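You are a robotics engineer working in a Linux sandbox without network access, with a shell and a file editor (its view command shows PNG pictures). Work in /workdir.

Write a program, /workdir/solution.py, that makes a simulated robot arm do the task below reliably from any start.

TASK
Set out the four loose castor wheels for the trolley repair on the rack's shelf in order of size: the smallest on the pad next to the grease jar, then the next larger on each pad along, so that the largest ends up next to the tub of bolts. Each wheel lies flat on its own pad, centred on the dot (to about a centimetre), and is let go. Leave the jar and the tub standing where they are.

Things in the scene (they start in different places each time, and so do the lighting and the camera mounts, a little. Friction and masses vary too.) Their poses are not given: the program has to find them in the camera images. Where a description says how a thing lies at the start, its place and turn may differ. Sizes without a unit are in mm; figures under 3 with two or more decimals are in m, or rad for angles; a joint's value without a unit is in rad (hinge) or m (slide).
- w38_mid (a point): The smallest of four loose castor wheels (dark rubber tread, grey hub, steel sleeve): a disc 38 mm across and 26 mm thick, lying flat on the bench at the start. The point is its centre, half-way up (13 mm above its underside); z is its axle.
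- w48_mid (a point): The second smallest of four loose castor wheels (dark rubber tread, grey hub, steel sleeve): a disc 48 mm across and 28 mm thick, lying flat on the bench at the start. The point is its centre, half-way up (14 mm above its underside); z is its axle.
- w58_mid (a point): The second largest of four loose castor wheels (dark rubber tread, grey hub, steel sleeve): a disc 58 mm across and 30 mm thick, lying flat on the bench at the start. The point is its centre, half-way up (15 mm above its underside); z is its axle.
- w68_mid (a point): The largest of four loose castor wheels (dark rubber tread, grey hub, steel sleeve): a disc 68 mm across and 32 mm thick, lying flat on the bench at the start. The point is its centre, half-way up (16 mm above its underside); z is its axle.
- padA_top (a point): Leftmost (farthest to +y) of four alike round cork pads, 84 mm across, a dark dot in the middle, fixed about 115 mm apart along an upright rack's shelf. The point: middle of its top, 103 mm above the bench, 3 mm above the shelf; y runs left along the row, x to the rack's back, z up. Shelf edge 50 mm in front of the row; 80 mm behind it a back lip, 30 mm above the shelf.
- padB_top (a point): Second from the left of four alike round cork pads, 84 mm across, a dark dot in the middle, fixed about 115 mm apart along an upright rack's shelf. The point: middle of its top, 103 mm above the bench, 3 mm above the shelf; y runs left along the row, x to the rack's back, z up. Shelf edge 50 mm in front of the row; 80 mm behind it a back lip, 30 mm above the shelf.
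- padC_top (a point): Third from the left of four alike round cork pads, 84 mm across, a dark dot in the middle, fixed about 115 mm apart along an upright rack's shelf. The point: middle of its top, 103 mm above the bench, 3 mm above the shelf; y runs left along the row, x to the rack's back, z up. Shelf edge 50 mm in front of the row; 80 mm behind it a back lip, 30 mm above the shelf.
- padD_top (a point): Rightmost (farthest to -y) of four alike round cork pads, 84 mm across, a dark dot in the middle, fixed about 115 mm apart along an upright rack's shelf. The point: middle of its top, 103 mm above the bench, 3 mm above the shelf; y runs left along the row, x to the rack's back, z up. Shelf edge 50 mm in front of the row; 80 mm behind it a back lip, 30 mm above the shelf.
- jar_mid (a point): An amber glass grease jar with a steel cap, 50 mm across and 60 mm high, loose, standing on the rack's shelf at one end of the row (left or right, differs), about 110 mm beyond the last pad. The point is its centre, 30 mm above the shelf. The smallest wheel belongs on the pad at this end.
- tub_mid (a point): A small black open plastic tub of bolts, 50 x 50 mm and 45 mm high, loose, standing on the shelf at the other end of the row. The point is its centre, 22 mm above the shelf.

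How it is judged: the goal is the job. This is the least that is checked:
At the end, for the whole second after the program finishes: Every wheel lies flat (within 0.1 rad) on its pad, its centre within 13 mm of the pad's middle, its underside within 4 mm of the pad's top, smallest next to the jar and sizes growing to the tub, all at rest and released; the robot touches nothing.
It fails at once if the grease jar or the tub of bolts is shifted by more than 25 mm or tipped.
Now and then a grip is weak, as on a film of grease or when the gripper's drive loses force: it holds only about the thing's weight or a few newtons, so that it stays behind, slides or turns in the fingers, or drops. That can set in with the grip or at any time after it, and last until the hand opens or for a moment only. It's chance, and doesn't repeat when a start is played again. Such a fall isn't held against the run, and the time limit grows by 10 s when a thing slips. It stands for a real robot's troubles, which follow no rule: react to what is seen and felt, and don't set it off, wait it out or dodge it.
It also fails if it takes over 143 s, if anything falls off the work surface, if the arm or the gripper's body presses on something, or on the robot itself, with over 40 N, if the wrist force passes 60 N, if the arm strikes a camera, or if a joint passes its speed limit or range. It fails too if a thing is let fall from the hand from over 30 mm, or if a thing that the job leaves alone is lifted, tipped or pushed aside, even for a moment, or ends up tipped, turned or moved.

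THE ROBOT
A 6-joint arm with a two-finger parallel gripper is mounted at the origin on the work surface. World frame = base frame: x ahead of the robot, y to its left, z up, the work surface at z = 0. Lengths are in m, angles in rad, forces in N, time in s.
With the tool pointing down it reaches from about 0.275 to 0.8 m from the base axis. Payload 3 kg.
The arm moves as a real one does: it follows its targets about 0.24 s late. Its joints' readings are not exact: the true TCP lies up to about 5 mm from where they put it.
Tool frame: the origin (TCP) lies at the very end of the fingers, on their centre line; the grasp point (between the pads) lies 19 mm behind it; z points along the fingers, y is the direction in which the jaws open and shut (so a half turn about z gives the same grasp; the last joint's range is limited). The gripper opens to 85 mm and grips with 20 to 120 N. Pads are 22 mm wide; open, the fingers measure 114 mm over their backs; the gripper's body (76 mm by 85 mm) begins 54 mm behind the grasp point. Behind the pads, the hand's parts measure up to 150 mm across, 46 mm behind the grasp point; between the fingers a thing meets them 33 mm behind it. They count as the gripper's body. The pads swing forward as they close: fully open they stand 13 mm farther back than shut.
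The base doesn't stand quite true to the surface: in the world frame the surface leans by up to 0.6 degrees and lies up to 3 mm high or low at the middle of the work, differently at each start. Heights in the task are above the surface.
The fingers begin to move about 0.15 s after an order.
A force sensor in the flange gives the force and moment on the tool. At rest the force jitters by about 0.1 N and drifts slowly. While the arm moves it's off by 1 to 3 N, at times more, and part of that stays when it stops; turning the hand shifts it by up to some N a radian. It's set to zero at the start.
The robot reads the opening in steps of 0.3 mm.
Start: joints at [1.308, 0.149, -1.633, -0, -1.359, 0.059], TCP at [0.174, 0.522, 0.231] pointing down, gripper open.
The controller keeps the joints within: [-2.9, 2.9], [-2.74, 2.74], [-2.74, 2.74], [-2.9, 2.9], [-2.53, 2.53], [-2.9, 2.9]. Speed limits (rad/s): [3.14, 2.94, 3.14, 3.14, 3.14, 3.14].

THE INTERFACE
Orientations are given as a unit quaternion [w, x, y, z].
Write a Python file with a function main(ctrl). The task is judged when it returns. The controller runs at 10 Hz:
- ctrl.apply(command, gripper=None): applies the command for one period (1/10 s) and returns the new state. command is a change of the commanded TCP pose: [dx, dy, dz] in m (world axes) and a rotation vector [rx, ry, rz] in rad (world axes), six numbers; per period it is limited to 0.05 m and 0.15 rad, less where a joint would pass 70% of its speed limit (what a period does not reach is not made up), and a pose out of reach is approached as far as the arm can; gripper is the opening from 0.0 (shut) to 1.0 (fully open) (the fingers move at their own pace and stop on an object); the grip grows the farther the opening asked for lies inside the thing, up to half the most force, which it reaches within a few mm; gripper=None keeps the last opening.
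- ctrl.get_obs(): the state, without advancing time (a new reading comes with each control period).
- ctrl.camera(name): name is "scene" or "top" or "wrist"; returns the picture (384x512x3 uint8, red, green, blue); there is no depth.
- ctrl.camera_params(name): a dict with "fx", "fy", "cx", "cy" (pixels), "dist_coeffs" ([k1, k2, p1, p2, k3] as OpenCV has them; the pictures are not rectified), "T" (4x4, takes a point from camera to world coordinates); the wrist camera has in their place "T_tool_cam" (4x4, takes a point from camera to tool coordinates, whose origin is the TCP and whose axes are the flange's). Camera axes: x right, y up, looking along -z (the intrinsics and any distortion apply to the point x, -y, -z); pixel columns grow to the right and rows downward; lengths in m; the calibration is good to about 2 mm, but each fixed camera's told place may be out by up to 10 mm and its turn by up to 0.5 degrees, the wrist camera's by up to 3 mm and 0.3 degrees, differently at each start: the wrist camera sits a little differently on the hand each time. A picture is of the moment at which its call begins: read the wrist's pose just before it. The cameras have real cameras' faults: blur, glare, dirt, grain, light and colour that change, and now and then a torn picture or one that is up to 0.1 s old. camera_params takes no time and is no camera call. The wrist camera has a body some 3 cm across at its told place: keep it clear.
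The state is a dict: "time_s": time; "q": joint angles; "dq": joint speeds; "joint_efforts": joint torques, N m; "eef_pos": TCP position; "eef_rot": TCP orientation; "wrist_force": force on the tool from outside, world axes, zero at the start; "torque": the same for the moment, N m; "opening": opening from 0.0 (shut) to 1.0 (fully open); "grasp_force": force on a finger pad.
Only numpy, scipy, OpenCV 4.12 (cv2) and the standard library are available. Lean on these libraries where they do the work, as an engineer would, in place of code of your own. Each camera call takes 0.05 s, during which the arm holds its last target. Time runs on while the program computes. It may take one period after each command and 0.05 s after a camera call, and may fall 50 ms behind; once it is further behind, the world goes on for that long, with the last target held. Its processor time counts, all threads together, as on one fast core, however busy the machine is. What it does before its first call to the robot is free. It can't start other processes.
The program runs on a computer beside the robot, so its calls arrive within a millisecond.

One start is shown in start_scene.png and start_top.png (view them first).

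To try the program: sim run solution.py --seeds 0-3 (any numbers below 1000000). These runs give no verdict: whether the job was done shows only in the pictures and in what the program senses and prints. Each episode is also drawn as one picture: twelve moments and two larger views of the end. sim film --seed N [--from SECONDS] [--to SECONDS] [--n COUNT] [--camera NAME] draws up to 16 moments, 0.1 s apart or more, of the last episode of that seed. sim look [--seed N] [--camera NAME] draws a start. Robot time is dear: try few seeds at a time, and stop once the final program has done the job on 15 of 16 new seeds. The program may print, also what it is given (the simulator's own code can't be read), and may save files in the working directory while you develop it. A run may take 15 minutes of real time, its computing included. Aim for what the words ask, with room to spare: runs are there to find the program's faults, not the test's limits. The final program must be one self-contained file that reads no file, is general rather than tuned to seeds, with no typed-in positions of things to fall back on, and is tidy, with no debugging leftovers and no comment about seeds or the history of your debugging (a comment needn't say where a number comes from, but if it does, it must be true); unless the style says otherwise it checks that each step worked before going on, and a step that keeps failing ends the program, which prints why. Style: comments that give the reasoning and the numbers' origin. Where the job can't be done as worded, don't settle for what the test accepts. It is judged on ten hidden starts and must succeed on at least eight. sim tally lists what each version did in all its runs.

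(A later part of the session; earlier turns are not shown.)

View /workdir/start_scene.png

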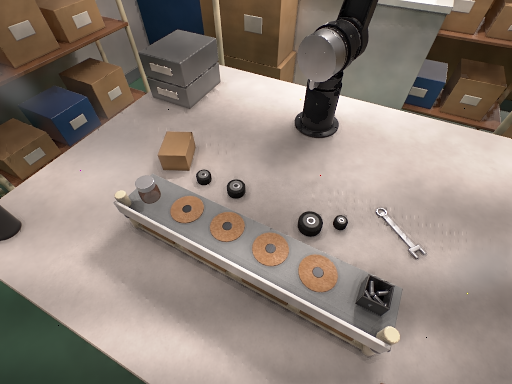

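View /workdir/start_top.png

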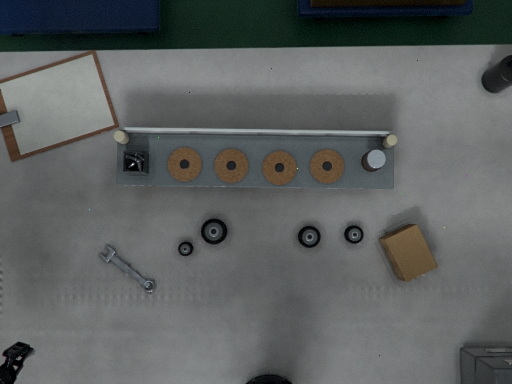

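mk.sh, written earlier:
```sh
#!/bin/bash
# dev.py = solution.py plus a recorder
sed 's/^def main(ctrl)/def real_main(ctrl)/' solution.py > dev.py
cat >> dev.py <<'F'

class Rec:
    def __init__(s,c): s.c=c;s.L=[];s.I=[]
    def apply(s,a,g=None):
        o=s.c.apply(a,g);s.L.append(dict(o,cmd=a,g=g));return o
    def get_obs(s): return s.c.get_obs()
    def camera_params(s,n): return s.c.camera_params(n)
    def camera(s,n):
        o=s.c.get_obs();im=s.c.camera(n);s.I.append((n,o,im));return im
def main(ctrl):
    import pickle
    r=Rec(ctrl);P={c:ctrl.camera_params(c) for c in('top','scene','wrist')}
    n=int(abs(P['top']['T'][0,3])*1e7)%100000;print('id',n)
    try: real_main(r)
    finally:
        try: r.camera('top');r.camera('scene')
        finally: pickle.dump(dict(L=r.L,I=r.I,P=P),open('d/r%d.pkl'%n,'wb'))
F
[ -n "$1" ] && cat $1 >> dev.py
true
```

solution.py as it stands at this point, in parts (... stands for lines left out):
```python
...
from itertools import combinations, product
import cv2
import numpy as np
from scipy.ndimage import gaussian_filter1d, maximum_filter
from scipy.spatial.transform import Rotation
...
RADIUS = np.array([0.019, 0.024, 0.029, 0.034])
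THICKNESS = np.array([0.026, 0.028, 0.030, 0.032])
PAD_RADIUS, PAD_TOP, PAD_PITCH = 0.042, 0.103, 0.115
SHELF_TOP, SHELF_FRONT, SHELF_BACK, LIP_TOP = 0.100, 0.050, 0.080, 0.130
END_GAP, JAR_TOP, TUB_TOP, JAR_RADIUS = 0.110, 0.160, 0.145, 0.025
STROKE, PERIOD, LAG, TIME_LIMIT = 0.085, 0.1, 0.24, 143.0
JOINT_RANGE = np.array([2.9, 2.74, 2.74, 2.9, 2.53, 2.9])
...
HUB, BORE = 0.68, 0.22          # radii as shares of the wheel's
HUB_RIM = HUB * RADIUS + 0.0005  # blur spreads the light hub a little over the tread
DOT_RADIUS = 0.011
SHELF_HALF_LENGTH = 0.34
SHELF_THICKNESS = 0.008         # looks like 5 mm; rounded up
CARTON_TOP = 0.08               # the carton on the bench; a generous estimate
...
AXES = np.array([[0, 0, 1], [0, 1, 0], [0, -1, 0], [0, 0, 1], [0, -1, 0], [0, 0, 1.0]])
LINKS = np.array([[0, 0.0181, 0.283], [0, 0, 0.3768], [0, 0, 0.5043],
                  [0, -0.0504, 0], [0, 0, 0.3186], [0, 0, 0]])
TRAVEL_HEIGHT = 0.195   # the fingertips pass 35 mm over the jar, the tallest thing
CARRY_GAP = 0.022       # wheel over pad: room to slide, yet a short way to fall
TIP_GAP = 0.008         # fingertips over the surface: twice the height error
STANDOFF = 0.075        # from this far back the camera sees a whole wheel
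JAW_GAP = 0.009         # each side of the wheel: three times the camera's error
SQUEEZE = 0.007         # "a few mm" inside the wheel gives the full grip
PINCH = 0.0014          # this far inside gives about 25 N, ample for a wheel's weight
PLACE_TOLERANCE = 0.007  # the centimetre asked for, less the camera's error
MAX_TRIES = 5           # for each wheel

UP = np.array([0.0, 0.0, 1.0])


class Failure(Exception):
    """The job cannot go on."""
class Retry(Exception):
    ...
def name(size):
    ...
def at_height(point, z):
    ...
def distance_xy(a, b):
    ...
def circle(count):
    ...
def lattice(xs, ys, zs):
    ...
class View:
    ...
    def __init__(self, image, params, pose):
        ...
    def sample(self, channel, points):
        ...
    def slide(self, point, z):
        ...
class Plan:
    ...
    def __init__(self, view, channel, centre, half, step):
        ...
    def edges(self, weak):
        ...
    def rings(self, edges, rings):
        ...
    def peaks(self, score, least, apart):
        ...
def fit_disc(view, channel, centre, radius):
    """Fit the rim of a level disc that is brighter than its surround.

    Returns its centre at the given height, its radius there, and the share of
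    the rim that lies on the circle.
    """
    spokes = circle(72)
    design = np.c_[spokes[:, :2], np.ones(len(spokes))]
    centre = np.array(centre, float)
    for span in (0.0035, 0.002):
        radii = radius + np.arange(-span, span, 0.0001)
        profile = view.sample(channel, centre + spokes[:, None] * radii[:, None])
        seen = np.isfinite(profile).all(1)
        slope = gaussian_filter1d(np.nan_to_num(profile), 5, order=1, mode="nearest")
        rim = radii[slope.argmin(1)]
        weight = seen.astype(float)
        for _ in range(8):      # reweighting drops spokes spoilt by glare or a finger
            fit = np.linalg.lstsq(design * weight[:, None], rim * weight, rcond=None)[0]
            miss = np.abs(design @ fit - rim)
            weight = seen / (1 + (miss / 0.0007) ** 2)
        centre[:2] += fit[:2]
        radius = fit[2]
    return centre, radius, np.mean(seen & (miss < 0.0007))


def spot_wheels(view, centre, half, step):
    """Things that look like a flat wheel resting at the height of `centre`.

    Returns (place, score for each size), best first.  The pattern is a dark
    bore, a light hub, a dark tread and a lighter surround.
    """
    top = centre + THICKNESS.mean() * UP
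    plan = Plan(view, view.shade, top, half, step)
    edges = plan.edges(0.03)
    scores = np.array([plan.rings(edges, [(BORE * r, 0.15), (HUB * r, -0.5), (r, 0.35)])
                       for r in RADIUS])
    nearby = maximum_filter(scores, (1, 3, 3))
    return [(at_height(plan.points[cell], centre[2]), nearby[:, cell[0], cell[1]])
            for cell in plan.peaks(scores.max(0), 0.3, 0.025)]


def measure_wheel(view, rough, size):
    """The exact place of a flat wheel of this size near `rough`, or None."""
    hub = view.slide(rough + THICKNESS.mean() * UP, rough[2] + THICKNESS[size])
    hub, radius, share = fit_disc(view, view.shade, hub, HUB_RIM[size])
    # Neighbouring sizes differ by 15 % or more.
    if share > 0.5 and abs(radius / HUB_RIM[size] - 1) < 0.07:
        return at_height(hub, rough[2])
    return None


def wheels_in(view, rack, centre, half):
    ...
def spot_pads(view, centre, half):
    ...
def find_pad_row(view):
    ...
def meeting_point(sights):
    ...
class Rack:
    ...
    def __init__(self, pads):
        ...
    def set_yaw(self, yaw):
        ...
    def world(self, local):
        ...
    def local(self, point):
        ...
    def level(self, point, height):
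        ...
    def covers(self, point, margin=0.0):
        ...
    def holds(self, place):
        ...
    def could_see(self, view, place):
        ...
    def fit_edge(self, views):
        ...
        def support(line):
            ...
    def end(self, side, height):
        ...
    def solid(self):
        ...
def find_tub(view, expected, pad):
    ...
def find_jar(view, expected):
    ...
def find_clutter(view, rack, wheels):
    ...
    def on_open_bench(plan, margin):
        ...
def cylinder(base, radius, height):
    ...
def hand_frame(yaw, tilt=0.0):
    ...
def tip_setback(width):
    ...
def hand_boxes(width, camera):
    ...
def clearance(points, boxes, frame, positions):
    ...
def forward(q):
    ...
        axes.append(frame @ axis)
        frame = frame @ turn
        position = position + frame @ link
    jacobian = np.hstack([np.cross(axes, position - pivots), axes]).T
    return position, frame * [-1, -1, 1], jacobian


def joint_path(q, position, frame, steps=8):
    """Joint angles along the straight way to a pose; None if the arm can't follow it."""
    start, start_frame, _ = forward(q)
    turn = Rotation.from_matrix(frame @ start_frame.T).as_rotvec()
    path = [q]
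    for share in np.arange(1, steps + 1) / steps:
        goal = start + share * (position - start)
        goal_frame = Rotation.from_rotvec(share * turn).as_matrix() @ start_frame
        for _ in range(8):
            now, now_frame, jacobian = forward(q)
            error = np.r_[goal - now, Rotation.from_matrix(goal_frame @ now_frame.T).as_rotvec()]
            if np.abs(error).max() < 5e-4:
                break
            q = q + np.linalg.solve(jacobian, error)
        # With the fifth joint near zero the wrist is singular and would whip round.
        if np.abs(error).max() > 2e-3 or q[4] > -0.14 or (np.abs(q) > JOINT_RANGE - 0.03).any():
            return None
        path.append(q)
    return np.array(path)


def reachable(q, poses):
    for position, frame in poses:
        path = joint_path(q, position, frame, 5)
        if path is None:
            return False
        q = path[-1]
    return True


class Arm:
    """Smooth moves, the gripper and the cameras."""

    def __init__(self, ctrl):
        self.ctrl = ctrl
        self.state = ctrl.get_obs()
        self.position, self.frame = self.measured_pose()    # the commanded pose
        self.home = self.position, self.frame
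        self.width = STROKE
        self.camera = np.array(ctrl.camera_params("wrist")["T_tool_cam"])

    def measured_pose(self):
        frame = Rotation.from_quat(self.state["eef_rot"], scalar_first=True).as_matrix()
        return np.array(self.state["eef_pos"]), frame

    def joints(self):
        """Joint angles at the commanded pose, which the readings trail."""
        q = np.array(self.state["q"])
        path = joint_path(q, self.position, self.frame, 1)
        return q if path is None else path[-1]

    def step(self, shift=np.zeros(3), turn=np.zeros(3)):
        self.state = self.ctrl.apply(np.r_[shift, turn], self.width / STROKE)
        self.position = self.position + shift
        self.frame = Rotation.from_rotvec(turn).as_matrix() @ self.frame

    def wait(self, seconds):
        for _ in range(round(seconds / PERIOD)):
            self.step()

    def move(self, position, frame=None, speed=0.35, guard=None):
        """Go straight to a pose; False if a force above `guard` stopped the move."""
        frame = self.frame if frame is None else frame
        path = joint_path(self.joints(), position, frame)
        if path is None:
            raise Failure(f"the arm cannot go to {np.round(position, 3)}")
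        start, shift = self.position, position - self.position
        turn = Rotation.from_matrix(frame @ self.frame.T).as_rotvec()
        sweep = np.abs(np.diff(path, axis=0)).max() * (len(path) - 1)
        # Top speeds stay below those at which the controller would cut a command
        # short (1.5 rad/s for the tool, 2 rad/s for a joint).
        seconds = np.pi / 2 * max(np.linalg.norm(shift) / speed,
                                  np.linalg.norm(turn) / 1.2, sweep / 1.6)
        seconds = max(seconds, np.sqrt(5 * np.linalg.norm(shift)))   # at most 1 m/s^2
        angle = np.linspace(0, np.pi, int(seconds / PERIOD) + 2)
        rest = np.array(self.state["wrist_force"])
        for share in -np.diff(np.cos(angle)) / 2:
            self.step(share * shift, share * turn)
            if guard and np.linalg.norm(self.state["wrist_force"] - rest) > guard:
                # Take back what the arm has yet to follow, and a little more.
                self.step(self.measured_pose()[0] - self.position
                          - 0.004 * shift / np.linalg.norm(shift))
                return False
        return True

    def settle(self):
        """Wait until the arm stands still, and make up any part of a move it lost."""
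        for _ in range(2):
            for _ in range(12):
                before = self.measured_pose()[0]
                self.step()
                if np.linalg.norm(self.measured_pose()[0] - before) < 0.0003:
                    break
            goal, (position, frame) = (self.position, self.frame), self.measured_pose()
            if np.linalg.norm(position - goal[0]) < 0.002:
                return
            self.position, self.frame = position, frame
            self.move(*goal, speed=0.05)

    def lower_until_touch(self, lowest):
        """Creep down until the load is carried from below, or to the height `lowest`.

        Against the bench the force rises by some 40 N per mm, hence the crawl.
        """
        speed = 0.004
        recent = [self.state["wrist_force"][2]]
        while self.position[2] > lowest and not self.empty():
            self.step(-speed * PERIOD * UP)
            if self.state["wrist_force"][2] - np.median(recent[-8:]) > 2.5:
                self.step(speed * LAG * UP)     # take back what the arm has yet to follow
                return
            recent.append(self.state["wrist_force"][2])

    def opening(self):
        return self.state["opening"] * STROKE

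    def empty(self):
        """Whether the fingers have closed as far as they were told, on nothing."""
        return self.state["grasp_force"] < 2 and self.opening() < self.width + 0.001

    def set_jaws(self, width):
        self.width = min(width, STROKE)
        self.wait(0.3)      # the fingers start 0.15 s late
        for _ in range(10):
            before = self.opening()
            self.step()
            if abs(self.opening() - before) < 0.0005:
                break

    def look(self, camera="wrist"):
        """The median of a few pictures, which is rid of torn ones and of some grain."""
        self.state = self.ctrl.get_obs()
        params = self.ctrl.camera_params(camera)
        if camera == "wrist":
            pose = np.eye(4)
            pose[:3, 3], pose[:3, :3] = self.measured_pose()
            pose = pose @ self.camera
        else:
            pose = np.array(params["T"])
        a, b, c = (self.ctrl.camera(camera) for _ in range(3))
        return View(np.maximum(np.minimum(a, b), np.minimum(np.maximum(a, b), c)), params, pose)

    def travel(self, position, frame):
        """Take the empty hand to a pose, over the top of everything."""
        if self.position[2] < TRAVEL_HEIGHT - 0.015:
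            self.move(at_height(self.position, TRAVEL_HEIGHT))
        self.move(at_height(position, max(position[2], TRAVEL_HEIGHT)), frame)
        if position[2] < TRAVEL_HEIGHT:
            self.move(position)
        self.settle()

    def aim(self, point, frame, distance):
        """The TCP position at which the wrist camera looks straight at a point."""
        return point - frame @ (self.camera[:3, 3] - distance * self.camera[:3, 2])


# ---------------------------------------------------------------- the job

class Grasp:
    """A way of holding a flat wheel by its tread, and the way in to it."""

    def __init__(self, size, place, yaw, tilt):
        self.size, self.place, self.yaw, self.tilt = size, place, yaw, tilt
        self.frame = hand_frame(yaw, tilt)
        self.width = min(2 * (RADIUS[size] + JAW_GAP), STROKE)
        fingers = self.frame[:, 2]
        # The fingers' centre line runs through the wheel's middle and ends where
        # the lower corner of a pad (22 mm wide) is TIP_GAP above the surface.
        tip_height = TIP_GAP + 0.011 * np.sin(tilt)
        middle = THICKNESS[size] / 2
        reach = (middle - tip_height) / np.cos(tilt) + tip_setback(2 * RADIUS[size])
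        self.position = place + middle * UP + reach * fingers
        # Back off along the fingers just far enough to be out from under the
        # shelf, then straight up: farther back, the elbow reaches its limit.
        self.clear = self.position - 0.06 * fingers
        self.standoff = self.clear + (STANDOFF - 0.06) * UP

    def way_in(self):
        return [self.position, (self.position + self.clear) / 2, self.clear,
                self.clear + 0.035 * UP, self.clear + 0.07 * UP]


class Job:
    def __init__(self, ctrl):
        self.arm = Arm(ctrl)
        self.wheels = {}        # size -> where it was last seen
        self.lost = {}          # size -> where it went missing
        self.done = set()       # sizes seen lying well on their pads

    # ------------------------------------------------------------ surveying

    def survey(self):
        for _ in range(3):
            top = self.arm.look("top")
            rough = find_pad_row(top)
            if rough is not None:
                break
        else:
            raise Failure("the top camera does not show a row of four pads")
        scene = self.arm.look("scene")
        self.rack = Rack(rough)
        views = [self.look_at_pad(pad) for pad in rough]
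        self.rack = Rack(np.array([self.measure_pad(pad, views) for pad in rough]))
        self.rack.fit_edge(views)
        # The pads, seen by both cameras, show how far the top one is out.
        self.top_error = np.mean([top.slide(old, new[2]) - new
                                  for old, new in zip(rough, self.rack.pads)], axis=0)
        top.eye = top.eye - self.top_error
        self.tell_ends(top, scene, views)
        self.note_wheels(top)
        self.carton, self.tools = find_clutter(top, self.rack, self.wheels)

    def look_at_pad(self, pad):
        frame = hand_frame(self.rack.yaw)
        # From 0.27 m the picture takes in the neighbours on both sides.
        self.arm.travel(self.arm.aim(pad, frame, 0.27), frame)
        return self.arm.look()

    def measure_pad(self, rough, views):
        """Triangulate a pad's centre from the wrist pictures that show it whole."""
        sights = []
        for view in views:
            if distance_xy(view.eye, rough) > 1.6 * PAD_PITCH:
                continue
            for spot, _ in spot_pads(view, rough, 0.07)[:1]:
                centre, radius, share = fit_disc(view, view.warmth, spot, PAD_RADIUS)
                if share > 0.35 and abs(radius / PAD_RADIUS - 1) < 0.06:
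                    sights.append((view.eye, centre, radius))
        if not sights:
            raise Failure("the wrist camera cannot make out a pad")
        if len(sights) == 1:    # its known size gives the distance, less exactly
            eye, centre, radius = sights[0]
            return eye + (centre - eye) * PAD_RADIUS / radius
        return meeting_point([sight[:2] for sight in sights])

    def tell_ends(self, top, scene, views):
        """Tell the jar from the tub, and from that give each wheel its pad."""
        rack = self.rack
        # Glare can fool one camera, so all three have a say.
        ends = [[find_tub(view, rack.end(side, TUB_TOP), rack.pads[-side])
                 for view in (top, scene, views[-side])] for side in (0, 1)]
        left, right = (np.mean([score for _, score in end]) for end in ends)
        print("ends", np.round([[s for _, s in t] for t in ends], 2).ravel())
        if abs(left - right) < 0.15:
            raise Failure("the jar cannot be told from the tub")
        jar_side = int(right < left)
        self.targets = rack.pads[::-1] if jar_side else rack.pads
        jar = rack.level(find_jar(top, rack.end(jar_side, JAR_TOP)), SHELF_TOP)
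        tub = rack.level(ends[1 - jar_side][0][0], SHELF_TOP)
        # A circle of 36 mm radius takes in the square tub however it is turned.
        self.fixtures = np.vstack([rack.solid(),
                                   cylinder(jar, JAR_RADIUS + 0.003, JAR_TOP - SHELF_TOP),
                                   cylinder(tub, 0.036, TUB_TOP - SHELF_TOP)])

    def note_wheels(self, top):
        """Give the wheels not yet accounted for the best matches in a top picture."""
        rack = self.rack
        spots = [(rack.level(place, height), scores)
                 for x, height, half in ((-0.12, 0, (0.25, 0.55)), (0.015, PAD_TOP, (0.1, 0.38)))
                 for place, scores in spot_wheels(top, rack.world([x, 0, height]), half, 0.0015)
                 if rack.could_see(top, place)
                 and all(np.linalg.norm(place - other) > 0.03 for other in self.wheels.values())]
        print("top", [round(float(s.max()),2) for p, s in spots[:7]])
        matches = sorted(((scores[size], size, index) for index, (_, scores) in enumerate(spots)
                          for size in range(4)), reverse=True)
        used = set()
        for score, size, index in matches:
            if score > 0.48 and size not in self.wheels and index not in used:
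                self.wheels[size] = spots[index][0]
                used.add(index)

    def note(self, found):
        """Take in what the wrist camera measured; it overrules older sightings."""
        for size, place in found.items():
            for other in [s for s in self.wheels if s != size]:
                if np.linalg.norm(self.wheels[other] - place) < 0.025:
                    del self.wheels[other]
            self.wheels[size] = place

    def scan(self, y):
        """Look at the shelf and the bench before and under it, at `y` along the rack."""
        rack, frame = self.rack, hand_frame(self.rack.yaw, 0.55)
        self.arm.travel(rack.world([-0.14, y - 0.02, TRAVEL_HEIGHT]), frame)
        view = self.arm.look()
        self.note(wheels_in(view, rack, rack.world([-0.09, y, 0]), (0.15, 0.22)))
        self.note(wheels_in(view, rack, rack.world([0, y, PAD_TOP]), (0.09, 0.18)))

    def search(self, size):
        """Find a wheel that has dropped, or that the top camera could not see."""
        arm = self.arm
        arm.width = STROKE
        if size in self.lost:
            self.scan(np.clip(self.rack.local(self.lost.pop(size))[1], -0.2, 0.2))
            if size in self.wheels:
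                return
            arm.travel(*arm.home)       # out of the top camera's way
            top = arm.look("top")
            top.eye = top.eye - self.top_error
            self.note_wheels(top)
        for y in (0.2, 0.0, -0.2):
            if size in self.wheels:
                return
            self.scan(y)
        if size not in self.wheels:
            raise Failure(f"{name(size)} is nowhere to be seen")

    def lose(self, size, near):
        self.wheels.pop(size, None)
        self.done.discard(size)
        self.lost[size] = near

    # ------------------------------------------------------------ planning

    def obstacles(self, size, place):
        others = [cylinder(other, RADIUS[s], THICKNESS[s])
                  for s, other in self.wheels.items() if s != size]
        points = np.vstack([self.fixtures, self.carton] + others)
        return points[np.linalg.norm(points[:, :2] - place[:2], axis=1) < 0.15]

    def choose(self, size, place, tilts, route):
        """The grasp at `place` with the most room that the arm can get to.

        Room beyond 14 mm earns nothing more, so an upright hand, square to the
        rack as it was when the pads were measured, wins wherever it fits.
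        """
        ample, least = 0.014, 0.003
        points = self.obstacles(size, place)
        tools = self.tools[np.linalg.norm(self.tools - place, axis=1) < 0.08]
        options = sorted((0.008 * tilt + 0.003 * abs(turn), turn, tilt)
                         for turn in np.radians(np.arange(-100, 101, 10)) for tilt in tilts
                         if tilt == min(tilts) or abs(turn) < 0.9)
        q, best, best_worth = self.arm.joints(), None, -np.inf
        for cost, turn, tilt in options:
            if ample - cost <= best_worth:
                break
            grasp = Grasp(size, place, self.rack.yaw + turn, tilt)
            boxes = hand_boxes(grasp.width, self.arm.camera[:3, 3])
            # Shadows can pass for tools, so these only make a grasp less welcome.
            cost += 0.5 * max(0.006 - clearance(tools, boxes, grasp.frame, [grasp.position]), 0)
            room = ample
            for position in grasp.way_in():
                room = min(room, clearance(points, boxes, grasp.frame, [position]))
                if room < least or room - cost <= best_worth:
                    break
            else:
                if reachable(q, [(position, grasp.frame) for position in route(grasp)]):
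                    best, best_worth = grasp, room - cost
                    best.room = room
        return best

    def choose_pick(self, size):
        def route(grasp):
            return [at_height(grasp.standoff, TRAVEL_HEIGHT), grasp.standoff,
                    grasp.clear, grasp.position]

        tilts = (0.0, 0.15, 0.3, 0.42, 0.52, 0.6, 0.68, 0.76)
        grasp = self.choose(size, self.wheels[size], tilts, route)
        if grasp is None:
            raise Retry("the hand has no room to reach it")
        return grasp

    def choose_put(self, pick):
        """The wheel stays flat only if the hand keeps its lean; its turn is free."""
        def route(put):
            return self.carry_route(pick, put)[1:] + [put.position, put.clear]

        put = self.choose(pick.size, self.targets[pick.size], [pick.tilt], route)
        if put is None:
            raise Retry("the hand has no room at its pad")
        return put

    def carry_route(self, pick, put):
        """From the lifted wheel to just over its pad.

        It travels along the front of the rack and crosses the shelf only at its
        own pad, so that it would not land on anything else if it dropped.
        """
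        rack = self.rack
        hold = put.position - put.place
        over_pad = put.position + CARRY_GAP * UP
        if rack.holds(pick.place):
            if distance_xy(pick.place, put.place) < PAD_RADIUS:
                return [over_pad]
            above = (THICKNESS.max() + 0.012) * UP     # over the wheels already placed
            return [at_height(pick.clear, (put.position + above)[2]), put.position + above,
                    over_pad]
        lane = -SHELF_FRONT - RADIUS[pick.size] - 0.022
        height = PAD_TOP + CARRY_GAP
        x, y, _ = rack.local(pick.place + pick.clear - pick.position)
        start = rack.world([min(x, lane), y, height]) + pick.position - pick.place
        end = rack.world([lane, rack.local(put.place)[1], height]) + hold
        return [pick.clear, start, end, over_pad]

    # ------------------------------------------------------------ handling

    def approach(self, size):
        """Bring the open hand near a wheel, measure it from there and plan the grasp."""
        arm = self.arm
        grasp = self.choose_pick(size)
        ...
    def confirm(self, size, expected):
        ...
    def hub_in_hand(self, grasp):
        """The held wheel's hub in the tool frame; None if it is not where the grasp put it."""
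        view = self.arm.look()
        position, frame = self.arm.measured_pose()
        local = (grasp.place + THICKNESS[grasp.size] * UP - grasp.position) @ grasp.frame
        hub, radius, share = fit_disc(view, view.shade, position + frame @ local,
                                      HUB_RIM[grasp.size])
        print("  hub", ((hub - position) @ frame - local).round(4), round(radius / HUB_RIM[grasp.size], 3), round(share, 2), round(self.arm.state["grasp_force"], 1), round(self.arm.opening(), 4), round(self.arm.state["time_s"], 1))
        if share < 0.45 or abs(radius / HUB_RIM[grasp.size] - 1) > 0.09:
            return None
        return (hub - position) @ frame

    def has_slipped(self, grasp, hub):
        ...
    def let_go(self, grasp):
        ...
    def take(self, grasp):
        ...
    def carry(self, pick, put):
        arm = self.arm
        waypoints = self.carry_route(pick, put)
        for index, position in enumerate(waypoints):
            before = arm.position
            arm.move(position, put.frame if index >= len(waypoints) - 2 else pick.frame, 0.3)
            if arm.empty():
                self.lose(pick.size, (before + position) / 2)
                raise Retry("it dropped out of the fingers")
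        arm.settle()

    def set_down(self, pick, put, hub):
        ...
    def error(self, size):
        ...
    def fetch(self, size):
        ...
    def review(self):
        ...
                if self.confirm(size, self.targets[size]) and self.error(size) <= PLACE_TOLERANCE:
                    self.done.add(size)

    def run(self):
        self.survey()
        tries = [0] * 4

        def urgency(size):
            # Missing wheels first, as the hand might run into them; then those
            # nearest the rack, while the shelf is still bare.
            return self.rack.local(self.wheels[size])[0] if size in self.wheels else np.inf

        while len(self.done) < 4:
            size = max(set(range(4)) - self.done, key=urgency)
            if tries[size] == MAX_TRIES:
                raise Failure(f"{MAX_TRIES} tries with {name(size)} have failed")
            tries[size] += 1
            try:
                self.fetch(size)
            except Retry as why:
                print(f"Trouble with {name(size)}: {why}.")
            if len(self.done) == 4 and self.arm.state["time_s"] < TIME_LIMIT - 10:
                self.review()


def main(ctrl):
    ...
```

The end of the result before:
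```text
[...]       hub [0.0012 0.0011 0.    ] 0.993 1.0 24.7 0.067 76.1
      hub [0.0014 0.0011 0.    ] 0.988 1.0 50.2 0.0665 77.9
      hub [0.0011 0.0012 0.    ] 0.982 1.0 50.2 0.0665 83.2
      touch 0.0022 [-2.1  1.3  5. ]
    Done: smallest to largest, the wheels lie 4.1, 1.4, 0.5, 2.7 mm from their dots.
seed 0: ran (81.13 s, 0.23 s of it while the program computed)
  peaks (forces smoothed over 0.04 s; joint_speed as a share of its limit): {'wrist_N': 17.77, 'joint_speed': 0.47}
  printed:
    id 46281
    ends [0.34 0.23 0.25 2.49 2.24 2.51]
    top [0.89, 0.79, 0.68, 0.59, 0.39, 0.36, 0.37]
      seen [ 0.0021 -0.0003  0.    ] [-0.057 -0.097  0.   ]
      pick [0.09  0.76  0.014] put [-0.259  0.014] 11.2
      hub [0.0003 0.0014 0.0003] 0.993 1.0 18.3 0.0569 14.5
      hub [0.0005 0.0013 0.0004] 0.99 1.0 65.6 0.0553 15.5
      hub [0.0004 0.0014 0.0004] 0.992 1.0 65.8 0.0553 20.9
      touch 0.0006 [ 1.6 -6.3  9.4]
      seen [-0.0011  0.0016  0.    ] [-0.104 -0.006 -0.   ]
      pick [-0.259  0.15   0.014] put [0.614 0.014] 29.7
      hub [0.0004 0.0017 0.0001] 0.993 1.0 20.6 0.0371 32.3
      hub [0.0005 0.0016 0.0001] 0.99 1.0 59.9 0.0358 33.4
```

```bash
cd /workdir; cat > rp2.py <<'E'
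import pickle,numpy as np,sys,cv2
import solution as S
class Replay:
    def __init__(s,n): s.D=pickle.load(open(f'd/r{n}.pkl','rb'));s.i=0;s.k=0
    def apply(s,a,g=None): s.i+=1;return s.D['L'][s.i-1]
    def get_obs(s): return s.D['I'][s.k][1]
    def camera(s,n): s.k+=1;return s.D['I'][s.k-1][2]
    def camera_params(s,n): return s.D['P'][n]
ims=[]
wi=S.wheels_in
def w(view,rack,c,half):
    r=wi(view,rack,c,half)
    if not any(np.linalg.norm(p-c)<.02 for p in r.values()) and np.ndim(half)==0:
        ims.append(view.rgb.astype('u1'))
        for p,sc in S.spot_wheels(view,c,half,.0015)[:3]:
            k=sc.argmax();print('MISS',(p-c).round(3),sc.round(2),S.fit_disc(view,view.shade,view.slide(p+.029*S.UP,p[2]+S.THICKNESS[k]),S.HUB_RIM[k]),S.HUB_RIM[k])
    return r
S.wheels_in=w
for n in sys.argv[1:]: S.main(Replay(n))
if ims:cv2.imwrite('d/w.png',np.hstack(ims[:4])[:,:,::-1])
E
python3 rp2.py 57086 | grep -e MISS -e Trou; python3 rp2.py 46281 27184 | grep -e Done -e Trou -e pick -e MISS
```

View /workdir/d/w.png

```text
MISS [ 0.044 -0.063  0.   ] [ 0.29  0.58  0.32 -0.  ] (array([ 0.64479912, -0.05529264,  0.12801204]), np.float64(0.01691296436558539), np.float64(1.0)) 0.01682
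MISS [ 0.044 -0.063  0.   ] [0.29 0.57 0.32 0.  ] (array([ 0.64481746, -0.05531719,  0.12801204]), np.float64(0.016912908285008736), np.float64(1.0)) 0.01682
Trouble with the 58 mm wheel: it is not where it was thought to be.
  pick [0.09  0.76  0.014] put [-0.259  0.014] 11.2
  pick [-0.259  0.15   0.014] put [0.614 0.014] 29.7
  pick [-0.608  0.     0.014] put [-0.084  0.014] 47.0
  pick [-0.084  0.     0.014] put [-0.084  0.014] 63.1
Done: smallest to largest, the wheels lie 3.5, 0.5, 3.1, 0.8 mm from their dots.
  pick [0.239 0.15  0.014] put [0.065 0.014] 11.0
  pick [0.065 0.    0.014] put [0.065 0.014] 28.1
MISS [ 0.051 -0.03   0.   ] [ 0.79  0.21 -0.25 -0.28] (array([0.59102436, 0.21375368, 0.12856941]), np.float64(0.013352264329974849), np.float64(1.0)) 0.013420000000000001
MISS [-0.058 -0.006  0.   ] [ 0.67  0.2  -0.06 -0.16] (array([0.47923724, 0.2392523 , 0.12856941]), np.float64(0.013293291506106511), np.float64(1.0)) 0.013420000000000001
MISS [ 0.051 -0.03   0.   ] [ 0.79  0.21 -0.25 -0.29] (array([0.59105735, 0.21370762, 0.12856941]), np.float64(0.013356916432395017), np.float64(1.0)) 0.013420000000000001
MISS [-0.058 -0.006  0.   ] [ 0.67  0.2  -0.06 -0.15] (array([0.47927882, 0.23923778, 0.12856941]), np.float64(0.01330667982772156), np.float64(1.0)) 0.013420000000000001
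Trouble with the 48 mm wheel: it is not where it was thought to be.
  pick [0.065 0.    0.014] put [0.065 0.014] 53.4
  pick [0.065 0.    0.014] put [0.065 0.014] 70.0
Done: smallest to largest, the wheels lie 0.8, 0.7, 0.9, 0.5 mm from their dots.
```

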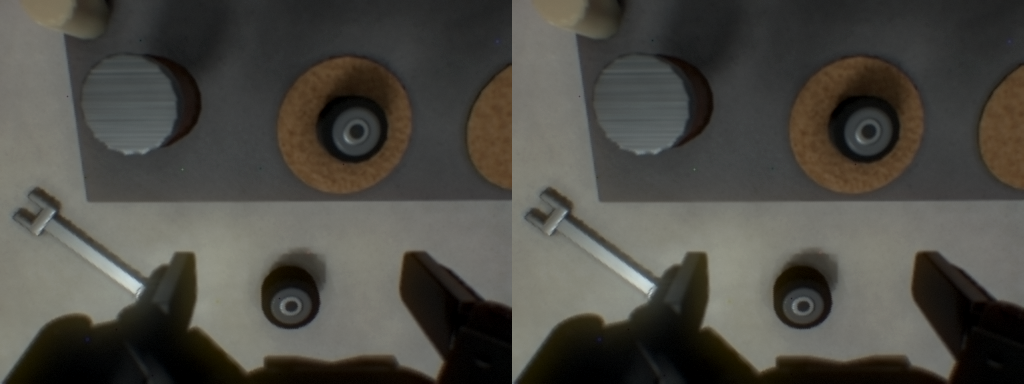

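```bash
cd /workdir; cat > rp3.py <<'E'
exec(open('rp2.py').read().split("ims=[]")[0])
ims=[];wi=S.wheels_in
def w(view,rack,c,half):
    r=wi(view,rack,c,half)
    for k,p in r.items():
        if rack.holds(p) and min(np.linalg.norm(rack.pads-p,axis=1))>.01:
            im=view.rgb.astype('u1');ims.append(im);print('FALSE',k,rack.local(p).round(3),rack.local(view.eye).round(3),[(rack.local(a).round(3),b.round(2)) for a,b in S.spot_wheels(view,c,half,.0015)])
            print('FALSE',S.fit_disc(view,view.shade,p+S.THICKNESS[k]*S.UP,S.HUB_RIM[k]))
    return r
S.wheels_in=w
for n in sys.argv[1:]: S.main(Replay(n))
if ims:cv2.imwrite('d/w.png',np.hstack(ims[:4])[:,:,::-1])
E
python3 rp3.py 57086 27184 | grep FALSE
```

View /workdir/d/w.png

```text
FALSE 2 [-0.043  0.009  0.102] [ 0.068 -0.035  0.339] [(array([-0.001, -0.057,  0.102]), array([ 0.32,  0.76,  0.45, -0.05], dtype=float32)), (array([-0.045,  0.008,  0.103]), array([-0.  ,  0.28,  0.31,  0.13], dtype=float32))]
FALSE (array([0.60166072, 0.00920238, 0.13001204]), np.float64(0.01986502295181632), np.float64(0.5277777777777778))
FALSE 1 [-0.051  0.129  0.103] [0.068 0.076 0.339] [(array([-0.002,  0.055,  0.103]), array([0.  , 0.27, 0.77, 0.53], dtype=float32)), (array([-0.049,  0.126,  0.104]), array([0.19, 0.32, 0.24, 0.03], dtype=float32))]
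FALSE (array([0.58865758, 0.12930294, 0.12758987]), np.float64(0.017348462237643983), np.float64(0.4305555555555556))
FALSE 1 [-0.049  0.209  0.103] [0.07  0.191 0.337] [(array([0.001, 0.174, 0.103]), array([ 0.74,  0.29, -0.19, -0.23], dtype=float32)), (array([-0.049,  0.209,  0.103]), array([0.21, 0.33, 0.28, 0.04], dtype=float32))]
FALSE (array([0.53964975, 0.24429634, 0.13056941]), np.float64(0.017285221386837066), np.float64(0.5))
```

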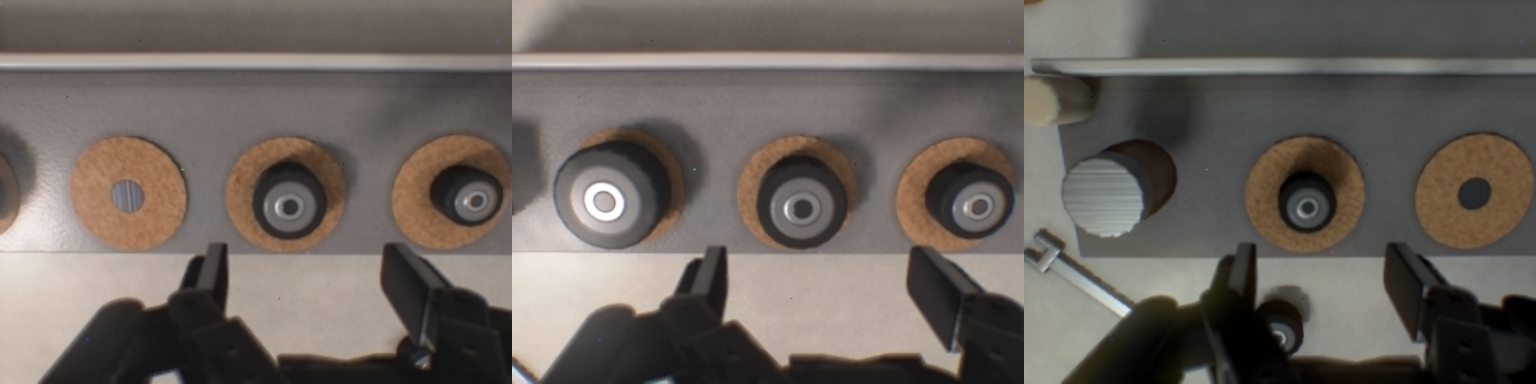

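```bash
cd /workdir; cat > rp4.py <<'E'
exec(open('rp2.py').read().split("ims=[]")[0])
import io,contextlib
A=[];wi=S.wheels_in
def w(view,rack,c,half):
    for p,sc in S.spot_wheels(view,c,half,.0015)[:6]:
        k=sc.argmax()
        if rack.could_see(view,p):
            h,r,sh=S.fit_disc(view,view.shade,view.slide(p+.029*S.UP,p[2]+S.THICKNESS[k]),S.HUB_RIM[k]);A.append((np.linalg.norm(p-c),sc[k],r/S.HUB_RIM[k],sh))
    return wi(view,rack,c,half)
S.wheels_in=w
for n in (4140,57086,564,37205,46281,27184):
    with contextlib.redirect_stdout(io.StringIO()): S.main(Replay(n))
A=np.array(A);t=A[:,0]<.012
print(t.sum(),np.percentile(A[t,1:],[0,5,50,100],axis=0).round(2));print(A[~t][np.argsort(-A[~t,1])].round(2))
E
python3 rp4.py
```

```text
74 [[0.65 0.97 0.96]
 [0.7  0.98 1.  ]
 [0.76 1.   1.  ]
 [0.9  1.01 1.  ]]
[[0.09 0.88 1.   1.  ]
 [0.06 0.79 0.99 1.  ]
 [0.06 0.79 1.   1.  ]
 [0.03 0.78 1.01 1.  ]
 [0.07 0.69 1.01 1.  ]
 [0.08 0.58 1.01 1.  ]
 [0.08 0.57 1.01 1.  ]
 [0.17 0.39 1.01 0.72]
 [0.05 0.35 1.02 0.43]
 [0.06 0.33 0.95 0.5 ]
 [0.07 0.32 0.99 0.43]
 [0.08 0.32 1.   0.57]
 [0.13 0.32 0.96 0.54]
 [0.07 0.31 1.   0.32]
 [0.04 0.31 1.05 0.43]
 [0.05 0.31 0.99 0.53]
 [0.08 0.31 0.93 0.58]
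 [0.08 0.31 0.98 0.51]
 [0.12 0.3  0.92 0.58]
 [0.08 0.3  0.93 0.32]]
```

```bash
cd /workdir; python3 - <<'E'
exec(open('ed.py').read())
rep('''    dark bore, a light hub''' if False else '''    bore, a light hub, a dark tread and a lighter surround.
''','''    bore, a light hub, a dark tread and a lighter surround.  A wheel scores 0.7
    to 0.9, or about 0.6 when half hidden; other things score under 0.47.
''')
rep("plan.peaks(scores.max(0), 0.3, 0.025)","plan.peaks(scores.max(0), WHEEL_SCORE, 0.025)")
rep("score > 0.48 and size","score > WHEEL_SCORE and size")
rep("MAX_TRIES = 5 ","WHEEL_SCORE = 0.5       # see spot_wheels\nMAX_TRIES = 5 ")
rep("share > 0.5 and abs(radius / HUB_RIM[size]","share > 0.75 and abs(radius / HUB_RIM[size]")
rep("if share < 0.45 or","if share < 0.6 or")
rep("if share > 0.35 and","print('  pad', round(share, 2), round(radius / PAD_RADIUS, 3), end='')\n                if share > 0.5 and")
rep("    the rim that lies on the circle.\n","    the rim that lies on the circle (chance alone gives about 0.4).\n")
rep("def joint_path(q, position, frame, steps=8):","def joint_path(q, position, frame, steps=8, margin=0.0):")
rep('''        if np.abs(error).max() > 2e-3 or q[4] > -0.14 or (np.abs(q) > JOINT_RANGE - 0.03).any():
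''','''        if (np.abs(error).max() > 2e-3 or q[4] > -0.1 - margin
                or (np.abs(q) > JOINT_RANGE - 0.01 - margin).any()):
''')
rep('''def reachable(q, poses):
''','''def reachable(q, poses):
    """Whether the arm can pass through the poses with something to spare."""
''')
rep("joint_path(q, position, frame, 5)","joint_path(q, position, frame, steps=5, margin=0.05)")
rep('''            if np.linalg.norm(position - goal[0]) < 0.002:''','''            if np.linalg.norm(position - goal[0]) < 0.004:     # friction leaves up to 2.5 mm''')
rep("0.008 * tilt + 0.003 * abs(turn)","0.015 * tilt ** 2 + 0.005 * abs(turn)")
rep("reachable(q, [(position, grasp.frame) for position in route(grasp)])","reachable(q, route(grasp))")
rep('''            return [at_height(grasp.standoff, TRAVEL_HEIGHT), grasp.standoff,
                    grasp.clear, grasp.position]
''','''            return [(position, grasp.frame) for position in (
                at_height(grasp.standoff, TRAVEL_HEIGHT), grasp.clear, grasp.position)]
''')
rep('''        if grasp is None:
            raise Retry("the hand has no room to reach it")''','''        if grasp is None:
            self.lose(size, self.wheels[size])      # the sighting may have been poor
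            raise Retry("the hand has no room to reach it")''')
rep('''            return self.carry_route(pick, put)[1:] + [put.position, put.clear]''','''            return self.carry_route(pick, put) + [(put.position, put.frame),
                                                  (put.clear, put.frame)]''')
between("    def carry_route","    # ------------------------------------------------------------ handling",'''    def carry_route(self, pick, put):
        """The poses from the lifted wheel to just over its pad.

        It goes along the front of the rack and over the shelf only at its own
        pad, so that it cannot drop on the jar, the tub or a wheel already placed.
        """
        rack = self.rack
        held, turned = pick.position - pick.place, put.position - put.place
        over_pad = (put.position + CARRY_GAP * UP, put.frame)
        height = PAD_TOP + CARRY_GAP
        if rack.holds(pick.place):
            if distance_xy(pick.place, put.place) < PAD_RADIUS:     # only off centre
                return [(pick.position + CARRY_GAP * UP, pick.frame), over_pad]
            height += THICKNESS.max()
        lane = -SHELF_FRONT - RADIUS[pick.size] - 0.022
        x, y, _ = rack.local(pick.clear - held)
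        return [(pick.clear, pick.frame),
                (rack.world([min(x, lane), y, height]) + held, pick.frame),
                (rack.world([lane, rack.local(put.place)[1], PAD_TOP + CARRY_GAP]) + turned,
                 put.frame),
                over_pad]

''')
rep('''        waypoints = self.carry_route(pick, put)
        for index, position in enumerate(waypoints):
''','''        for position, frame in self.carry_route(pick, put):
''')
rep("arm.move(position, put.frame if index >= len(waypoints) - 2 else pick.frame, 0.3)","arm.move(position, frame, speed=0.3)")
rep('''raise Failure(f"{name(size)} is nowhere to be seen")''','''raise Retry("it is nowhere to be seen lying flat")''')
between("        def urgency(size):","        while len(self.done)",'''        def urgency(size):
            # Wheels take turns, since moving one can free another.  Missing ones go
            # first, then those nearest the rack, while the shelf is still bare.
            x = self.rack.local(self.wheels[size])[0] if size in self.wheels else np.inf
            return -(tries[size] // 2), x

''')
rep("# Wheels take turns, since moving one can free another.  Missing ones go\n            # first, then those nearest the rack, while the shelf is still bare.","# After two tries a wheel waits, since moving another may free it.  Missing\n            # ones go first, then those nearest the rack, while the shelf is still bare.")
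save()
E
cat > mc.py <<'E'
import numpy as np,time,solution as S
rng=np.random.default_rng(0)
class A: 
    camera=np.eye(4);camera[:3,3]=[.071,-.02,-.141]
    def joints(s): return s.q
res=[];fails=0;N=150;T=[]
for n in range(N):
    yaw=rng.uniform(-.08,.08);c=np.array([rng.uniform(.57,.65),rng.uniform(-.04,.04),.103])
    pads=c+np.outer(np.array([1.5,.5,-.5,-1.5])*.115+rng.uniform(-.005,.005,4),[-np.sin(yaw),np.cos(yaw),0])
    J=S.Job.__new__(S.Job);J.arm=A();J.rack=r=S.Rack(pads);side=rng.integers(2);J.targets=pads[::-1] if side else pads;J.lost={};J.done=set()
    J.fixtures=np.vstack([r.solid(),S.cylinder(r.end(side,.1)+[rng.uniform(-.005,.02),0,0],.028,.06),S.cylinder(r.end(1-side,.1)+[rng.uniform(-.005,.02),0,0],.036,.045)])
    J.carton=J.tools=np.zeros((0,3));J.wheels={}
    for k in range(4):
        while 1:
            p=np.array([rng.uniform(.38,.535),rng.uniform(-.27,.27),0])
            if all(np.linalg.norm(p-o)>S.RADIUS[k]+S.RADIUS[j]+.025 for j,o in J.wheels.items()):break
        J.wheels[k]=p
    q=S.joint_path(np.array([0,0,-2,0,-1.,0]),np.array([.55,0,.2]),S.hand_frame(0))[-1]
    for k in sorted(range(4),key=lambda k:-r.local(J.wheels[k])[0]):
        J.arm.q=q;w=J.wheels[k];d=-.05-r.local(w)[0];t=time.process_time()
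        try:
            pk=J.choose_pick(k)
            J.arm.q=S.joint_path(S.joint_path(q,S.at_height(pk.standoff,.195),pk.frame)[-1],pk.standoff,pk.frame)[-1]
            pk2=J.choose_pick(k);pt=J.choose_put(pk2);res.append((d,pk.tilt,pk.room,pt.room,abs(pt.yaw-yaw)))
        except S.Retry as e: print(n,k,round(d,3),r.local(w).round(3),e)
        T.append(time.process_time()-t);J.wheels[k]=J.targets[k]
R=np.array(res);print(np.percentile(T,[50,95,100]))
for a,b in ((-1,0),(0,.01),(.01,.02),(.02,.04),(.04,.06),(.06,1)):
    m=(R[:,0]>=a)&(R[:,0]<b);print(a,b,m.sum(),R[m].min(0).round(3),R[m].mean(0).round(3),R[m].max(0).round(3))
E
python3 mc.py
```

```text
70 3 -0.01 [-0.04  -0.068  0.   ] the hand has no room to reach it
[0.02237869 0.05430327 0.11919508]
-1 0 9 [-0.007  0.6    0.005  0.013  0.   ] [-0.004  0.724  0.009  0.014  0.039] [-0.     0.76   0.014  0.014  0.175]
0 0.01 8 [0.    0.52  0.006 0.014 0.   ] [0.004 0.66  0.012 0.014 0.   ] [0.009 0.76  0.014 0.014 0.   ]
0.01 0.02 11 [0.01  0.52  0.006 0.014 0.   ] [0.013 0.556 0.012 0.014 0.   ] [0.019 0.68  0.014 0.014 0.   ]
0.02 0.04 43 [0.021 0.3   0.014 0.014 0.   ] [0.031 0.372 0.014 0.014 0.02 ] [0.04  0.52  0.014 0.014 0.175]
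0.04 0.06 60 [0.04  0.    0.011 0.012 0.   ] [0.051 0.12  0.014 0.014 0.096] [0.06  0.3   0.014 0.014 0.524]
0.06 1 468 [0.06  0.    0.012 0.013 0.   ] [0.124 0.007 0.014 0.014 0.123] [0.226 0.3   0.014 0.014 0.698]
```

```bash
cd /workdir; sed -i 's/0.6, 0.68, 0.76)/0.6, 0.68, 0.76, 0.84)/' solution.py; python3 mc.py | head -4; cat > inj.txt <<'E'

_apply=Rec.apply;_carry=Job.carry;ST={'n':0,'at':None}
def carry(s,pick,put):
    ST['n']+=1
    k={1:18,3:28,5:3}.get(ST['n'])
    ST['at']=None if k is None else len(s.arm.ctrl.L)+k
    return _carry(s,pick,put)
def apply(s,a,g=None):
    if ST['at'] is not None and 0<=len(s.L)-ST['at']<2:
        g=min(1,g+.13);print('INJECT',round(s.L[-1]['time_s'],1),s.L[-1]['eef_pos'].round(3))
    return _apply(s,a,g)
Job.carry=carry;Rec.apply=apply
E
./mk.sh inj.txt; sim run dev.py --seeds 12-13
```

```text
[0.02150673 0.05326749 0.14462459]
-1 0 10 [-0.01   0.6    0.005  0.013  0.   ] [-0.004  0.76   0.01   0.014  0.175] [-0.     0.84   0.014  0.014  0.698]
0 0.01 8 [0.    0.52  0.006 0.014 0.   ] [0.004 0.66  0.012 0.014 0.   ] [0.009 0.76  0.014 0.014 0.   ]
0.01 0.02 11 [0.01  0.52  0.006 0.014 0.   ] [0.013 0.556 0.012 0.014 0.   ] [0.019 0.68  0.014 0.014 0.   ]
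seed 12: ran (91.09 s, 0.69 s of it while the program computed)
  peaks (forces smoothed over 0.04 s; joint_speed as a share of its limit): {'wrist_N': 21.33, 'joint_speed': 0.41}
  printed:
    id 30118
      pad 0.89 1.019  pad 0.9 1.02  pad 0.96 1.017  pad 0.86 1.02  pad 0.93 1.026  pad 0.85 1.019  pad 0.92 1.024  pad 0.89 1.025  pad 0.82 1.027  pad 0.88 1.031ends [2.38 1.76 2.27 0.42 0.41 0.68]
    top [0.9, 0.88, 0.87, 0.84]
      seen [-0.0007 -0.0038  0.    ] [-0.121 -0.187 -0.   ]
      pick [-0.061  0.     0.014] put [-0.061  0.014] 10.6
      hub [ 0.      0.0004 -0.    ] 0.99 0.99 21.7 0.047 13.1
      hub [ 0.0003  0.0003 -0.    ] 0.987 1.0 61.4 0.0459 14.2
    INJECT 16.1 [ 0.481 -0.041  0.137]
    INJECT 16.2 [ 0.486 -0.022  0.137]
    Trouble with the 48 mm wheel: it dropped out of the fingers.
    top [0.63]
    Trouble with the 48 mm wheel: the hand has no room to reach it.
      seen [-0.     -0.0003 -0.    ] [-0.127 -0.076 -0.   ]
      pick [-0.061  0.     0.014] put [-0.061  0.014] 27.6
      hub [0.     0.0003 0.    ] 0.989 1.0 23.6 0.067 30.0
      hub [ 0.0004  0.0002 -0.    ] 0.986 1.0 67.8 0.066 31.1
      hub [0.0004 0.0003 0.    ] 0.987 1.0 67.9 0.066 35.2
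      touch 0.0014 [-1.1  0.8  2.2]
      seen [-0.001   0.0001  0.    ] [-0.138  0.163  0.   ]
      pick [-0.061  0.15   0.014] put [-0.061  0.014] 43.3
      hub [0.0004 0.0004 0.0001] 0.985 1.0 21.8 0.0571 45.8
      hub [0.0006 0.0003 0.0001] 0.982 1.0 63.7 0.0558 47.0
    INJECT 50.0 [0.592 0.134 0.133]
    INJECT 50.1 [0.597 0.133 0.132]
      hub [-0.0026 -0.0013 -0.0004] 1.053 0.44 4.0 0.051 50.6
      touch 0.0206 [-4.7  0.3 17.6]
      seen [-0.002 -0.005  0.   ] [-0.139 -0.275 -0.   ]
      pick [-0.061  0.     0.014] put [0.462 0.014] 57.0
      hub [0.0001 0.0002 0.    ] 0.977 0.72 20.5 0.0371 59.4
      hub [ 0.0004  0.0003 -0.    ] 0.979 0.68 59.9 0.0358 60.5
      hub [0.0001 0.0003 0.    ] 0.993 1.0 60.0 0.0358 63.9
      touch 0.0014 [-1.8  2.4  6.9]
    top [0.63]
    Trouble with the 48 mm wheel: the hand has no room to reach it.
    top [0.63]
    Trouble with the 48 mm wheel: the hand has no room to reach it.
    top [0.63]
    Trouble with the 48 mm wheel: the hand has no room to reach it.
    Stopped: 5 tries with the 48 mm wheel have failed.
seed 13: stopped at 96.21 s: the program stopped with an error, or used up its computing time (96.21 s, 0.31 s of it while the program computed)
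  peaks (forces smoothed over 0.04 s; joint_speed as a share of its limit): {'wrist_N': 20.89, 'joint_speed': 0.46}
  printed:
    Traceback (most recent call last):
      File "/workdir/dev.py", line 1031, in main
        finally: pickle.dump(dict(L=r.L,I=r.I,P=P),open('d/r%d.pkl'%n,'wb'))
                 ~~~~~~~~~~~^^^^^^^^^^^^^^^^^^^^^^^^^^^^^^^^^^^^^^^^^^^^^^^^
    OSError: [Errno 27] File too large
    id 58712
      pad 1.0 1.002  pad 0.96 0.994  pad 0.92 1.005  pad 0.99 1.001  pad 0.96 0.996  pad 0.85 1.007  pad 0.89 1.005  pad 0.96 0.999  pad 0.9 1.006  pad 0.89 1.009ends [0.14 0.53 0.33 2.34 2.11 2.96]
    top [0.87, 0.87, 0.84, 0.83, 0.5]
      seen [ 0.      0.0019 -0.    ] [-0.135  0.021 -0.   ]
      pick [-0.043  0.     0.014] put [-0.741  0.014] 11.2
      hub [-0.0007  0.0024 -0.    ] 1.007 0.93 21.6 0.0371 13.6
      hub [-0.0005  0.0024  0.    ] 1.009 0.86 59.9 0.036 14.7
    INJECT 16.6 [0.491 0.097 0.136]
    INJECT 16.7 [0.499 0.119 0.136]
    Trouble with the 38 mm wheel: it dropped out of the fingers.
    top [0.5]
    Trouble with the 38 mm wheel: it is nowhere to be seen lying flat.
      seen [-0.001  -0.0002 -0.    ] [-0.152 -0.212  0.   ]
      pick [-0.043  0.     0.014] put [-0.566  0.014] 32.3
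      hub [-0.0006  0.0021 -0.    ] 1.007 1.0 24.5 0.067 34.8
      hub [-0.0004  0.0021 -0.    ] 1.004 1.0 67.8 0.0662 35.9
      hub [0.0017 0.0013 0.    ] 0.975 1.0 70.5 0.066 39.4
      touch 0.0034 [2.2 2.6 3. ]
      seen [-0.0007  0.0007 -0.    ] [-0.17  -0.104 -0.   ]
      pick [-0.043  0.     0.014] put [-0.043  0.014] 50.0
      hub [-0.0007  0.0023 -0.    ] 1.011 1.0 22.6 0.047 52.4
      hub [-0.0005  0.0022 -0.    ] 1.009 1.0 61.4 0.0462 53.5
    INJECT 56.4 [0.569 0.068 0.131]
    INJECT 56.5 [0.584 0.067 0.13 ]
      hub [ 0.0002 -0.0015  0.    ] 1.108 0.35 6.0 0.0411 57.1
      touch 0.0218 [-2.4  1.7 17. ]
      seen [-0.0008  0.0018 -0.    ] [-0.211  0.161  0.   ]
      pick [-0.043  0.     0.014] put [-0.043  0.014] 63.0
      hub [-0.001   0.0025 -0.    ] 1.021 1.0 24.3 0.0571 65.5
      hub [-0.0008  0.0025  0.    ] 1.02 1.0 64.0 0.0561 66.5
      hub [-0.0007  0.0024 -0.    ] 1.025 1.0 64.2 0.0561 70.5
      touch -0.001 [1.8 2.5 4.3]
    Trouble with the 38 mm wheel: it is nowhere to be seen lying flat.
    Trouble with the 38 mm wheel: it is nowhere to be seen lying flat.
    Trouble with the 38 mm wheel: it is nowhere to be seen lying flat.
    Stopped: 5 tries with the 38 mm wheel have failed.
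seed 12 drawn, picture: /workdir/pics/film_36_12.png
seed 13 drawn, picture: /workdir/pics/film_36_13.png
2 run
```

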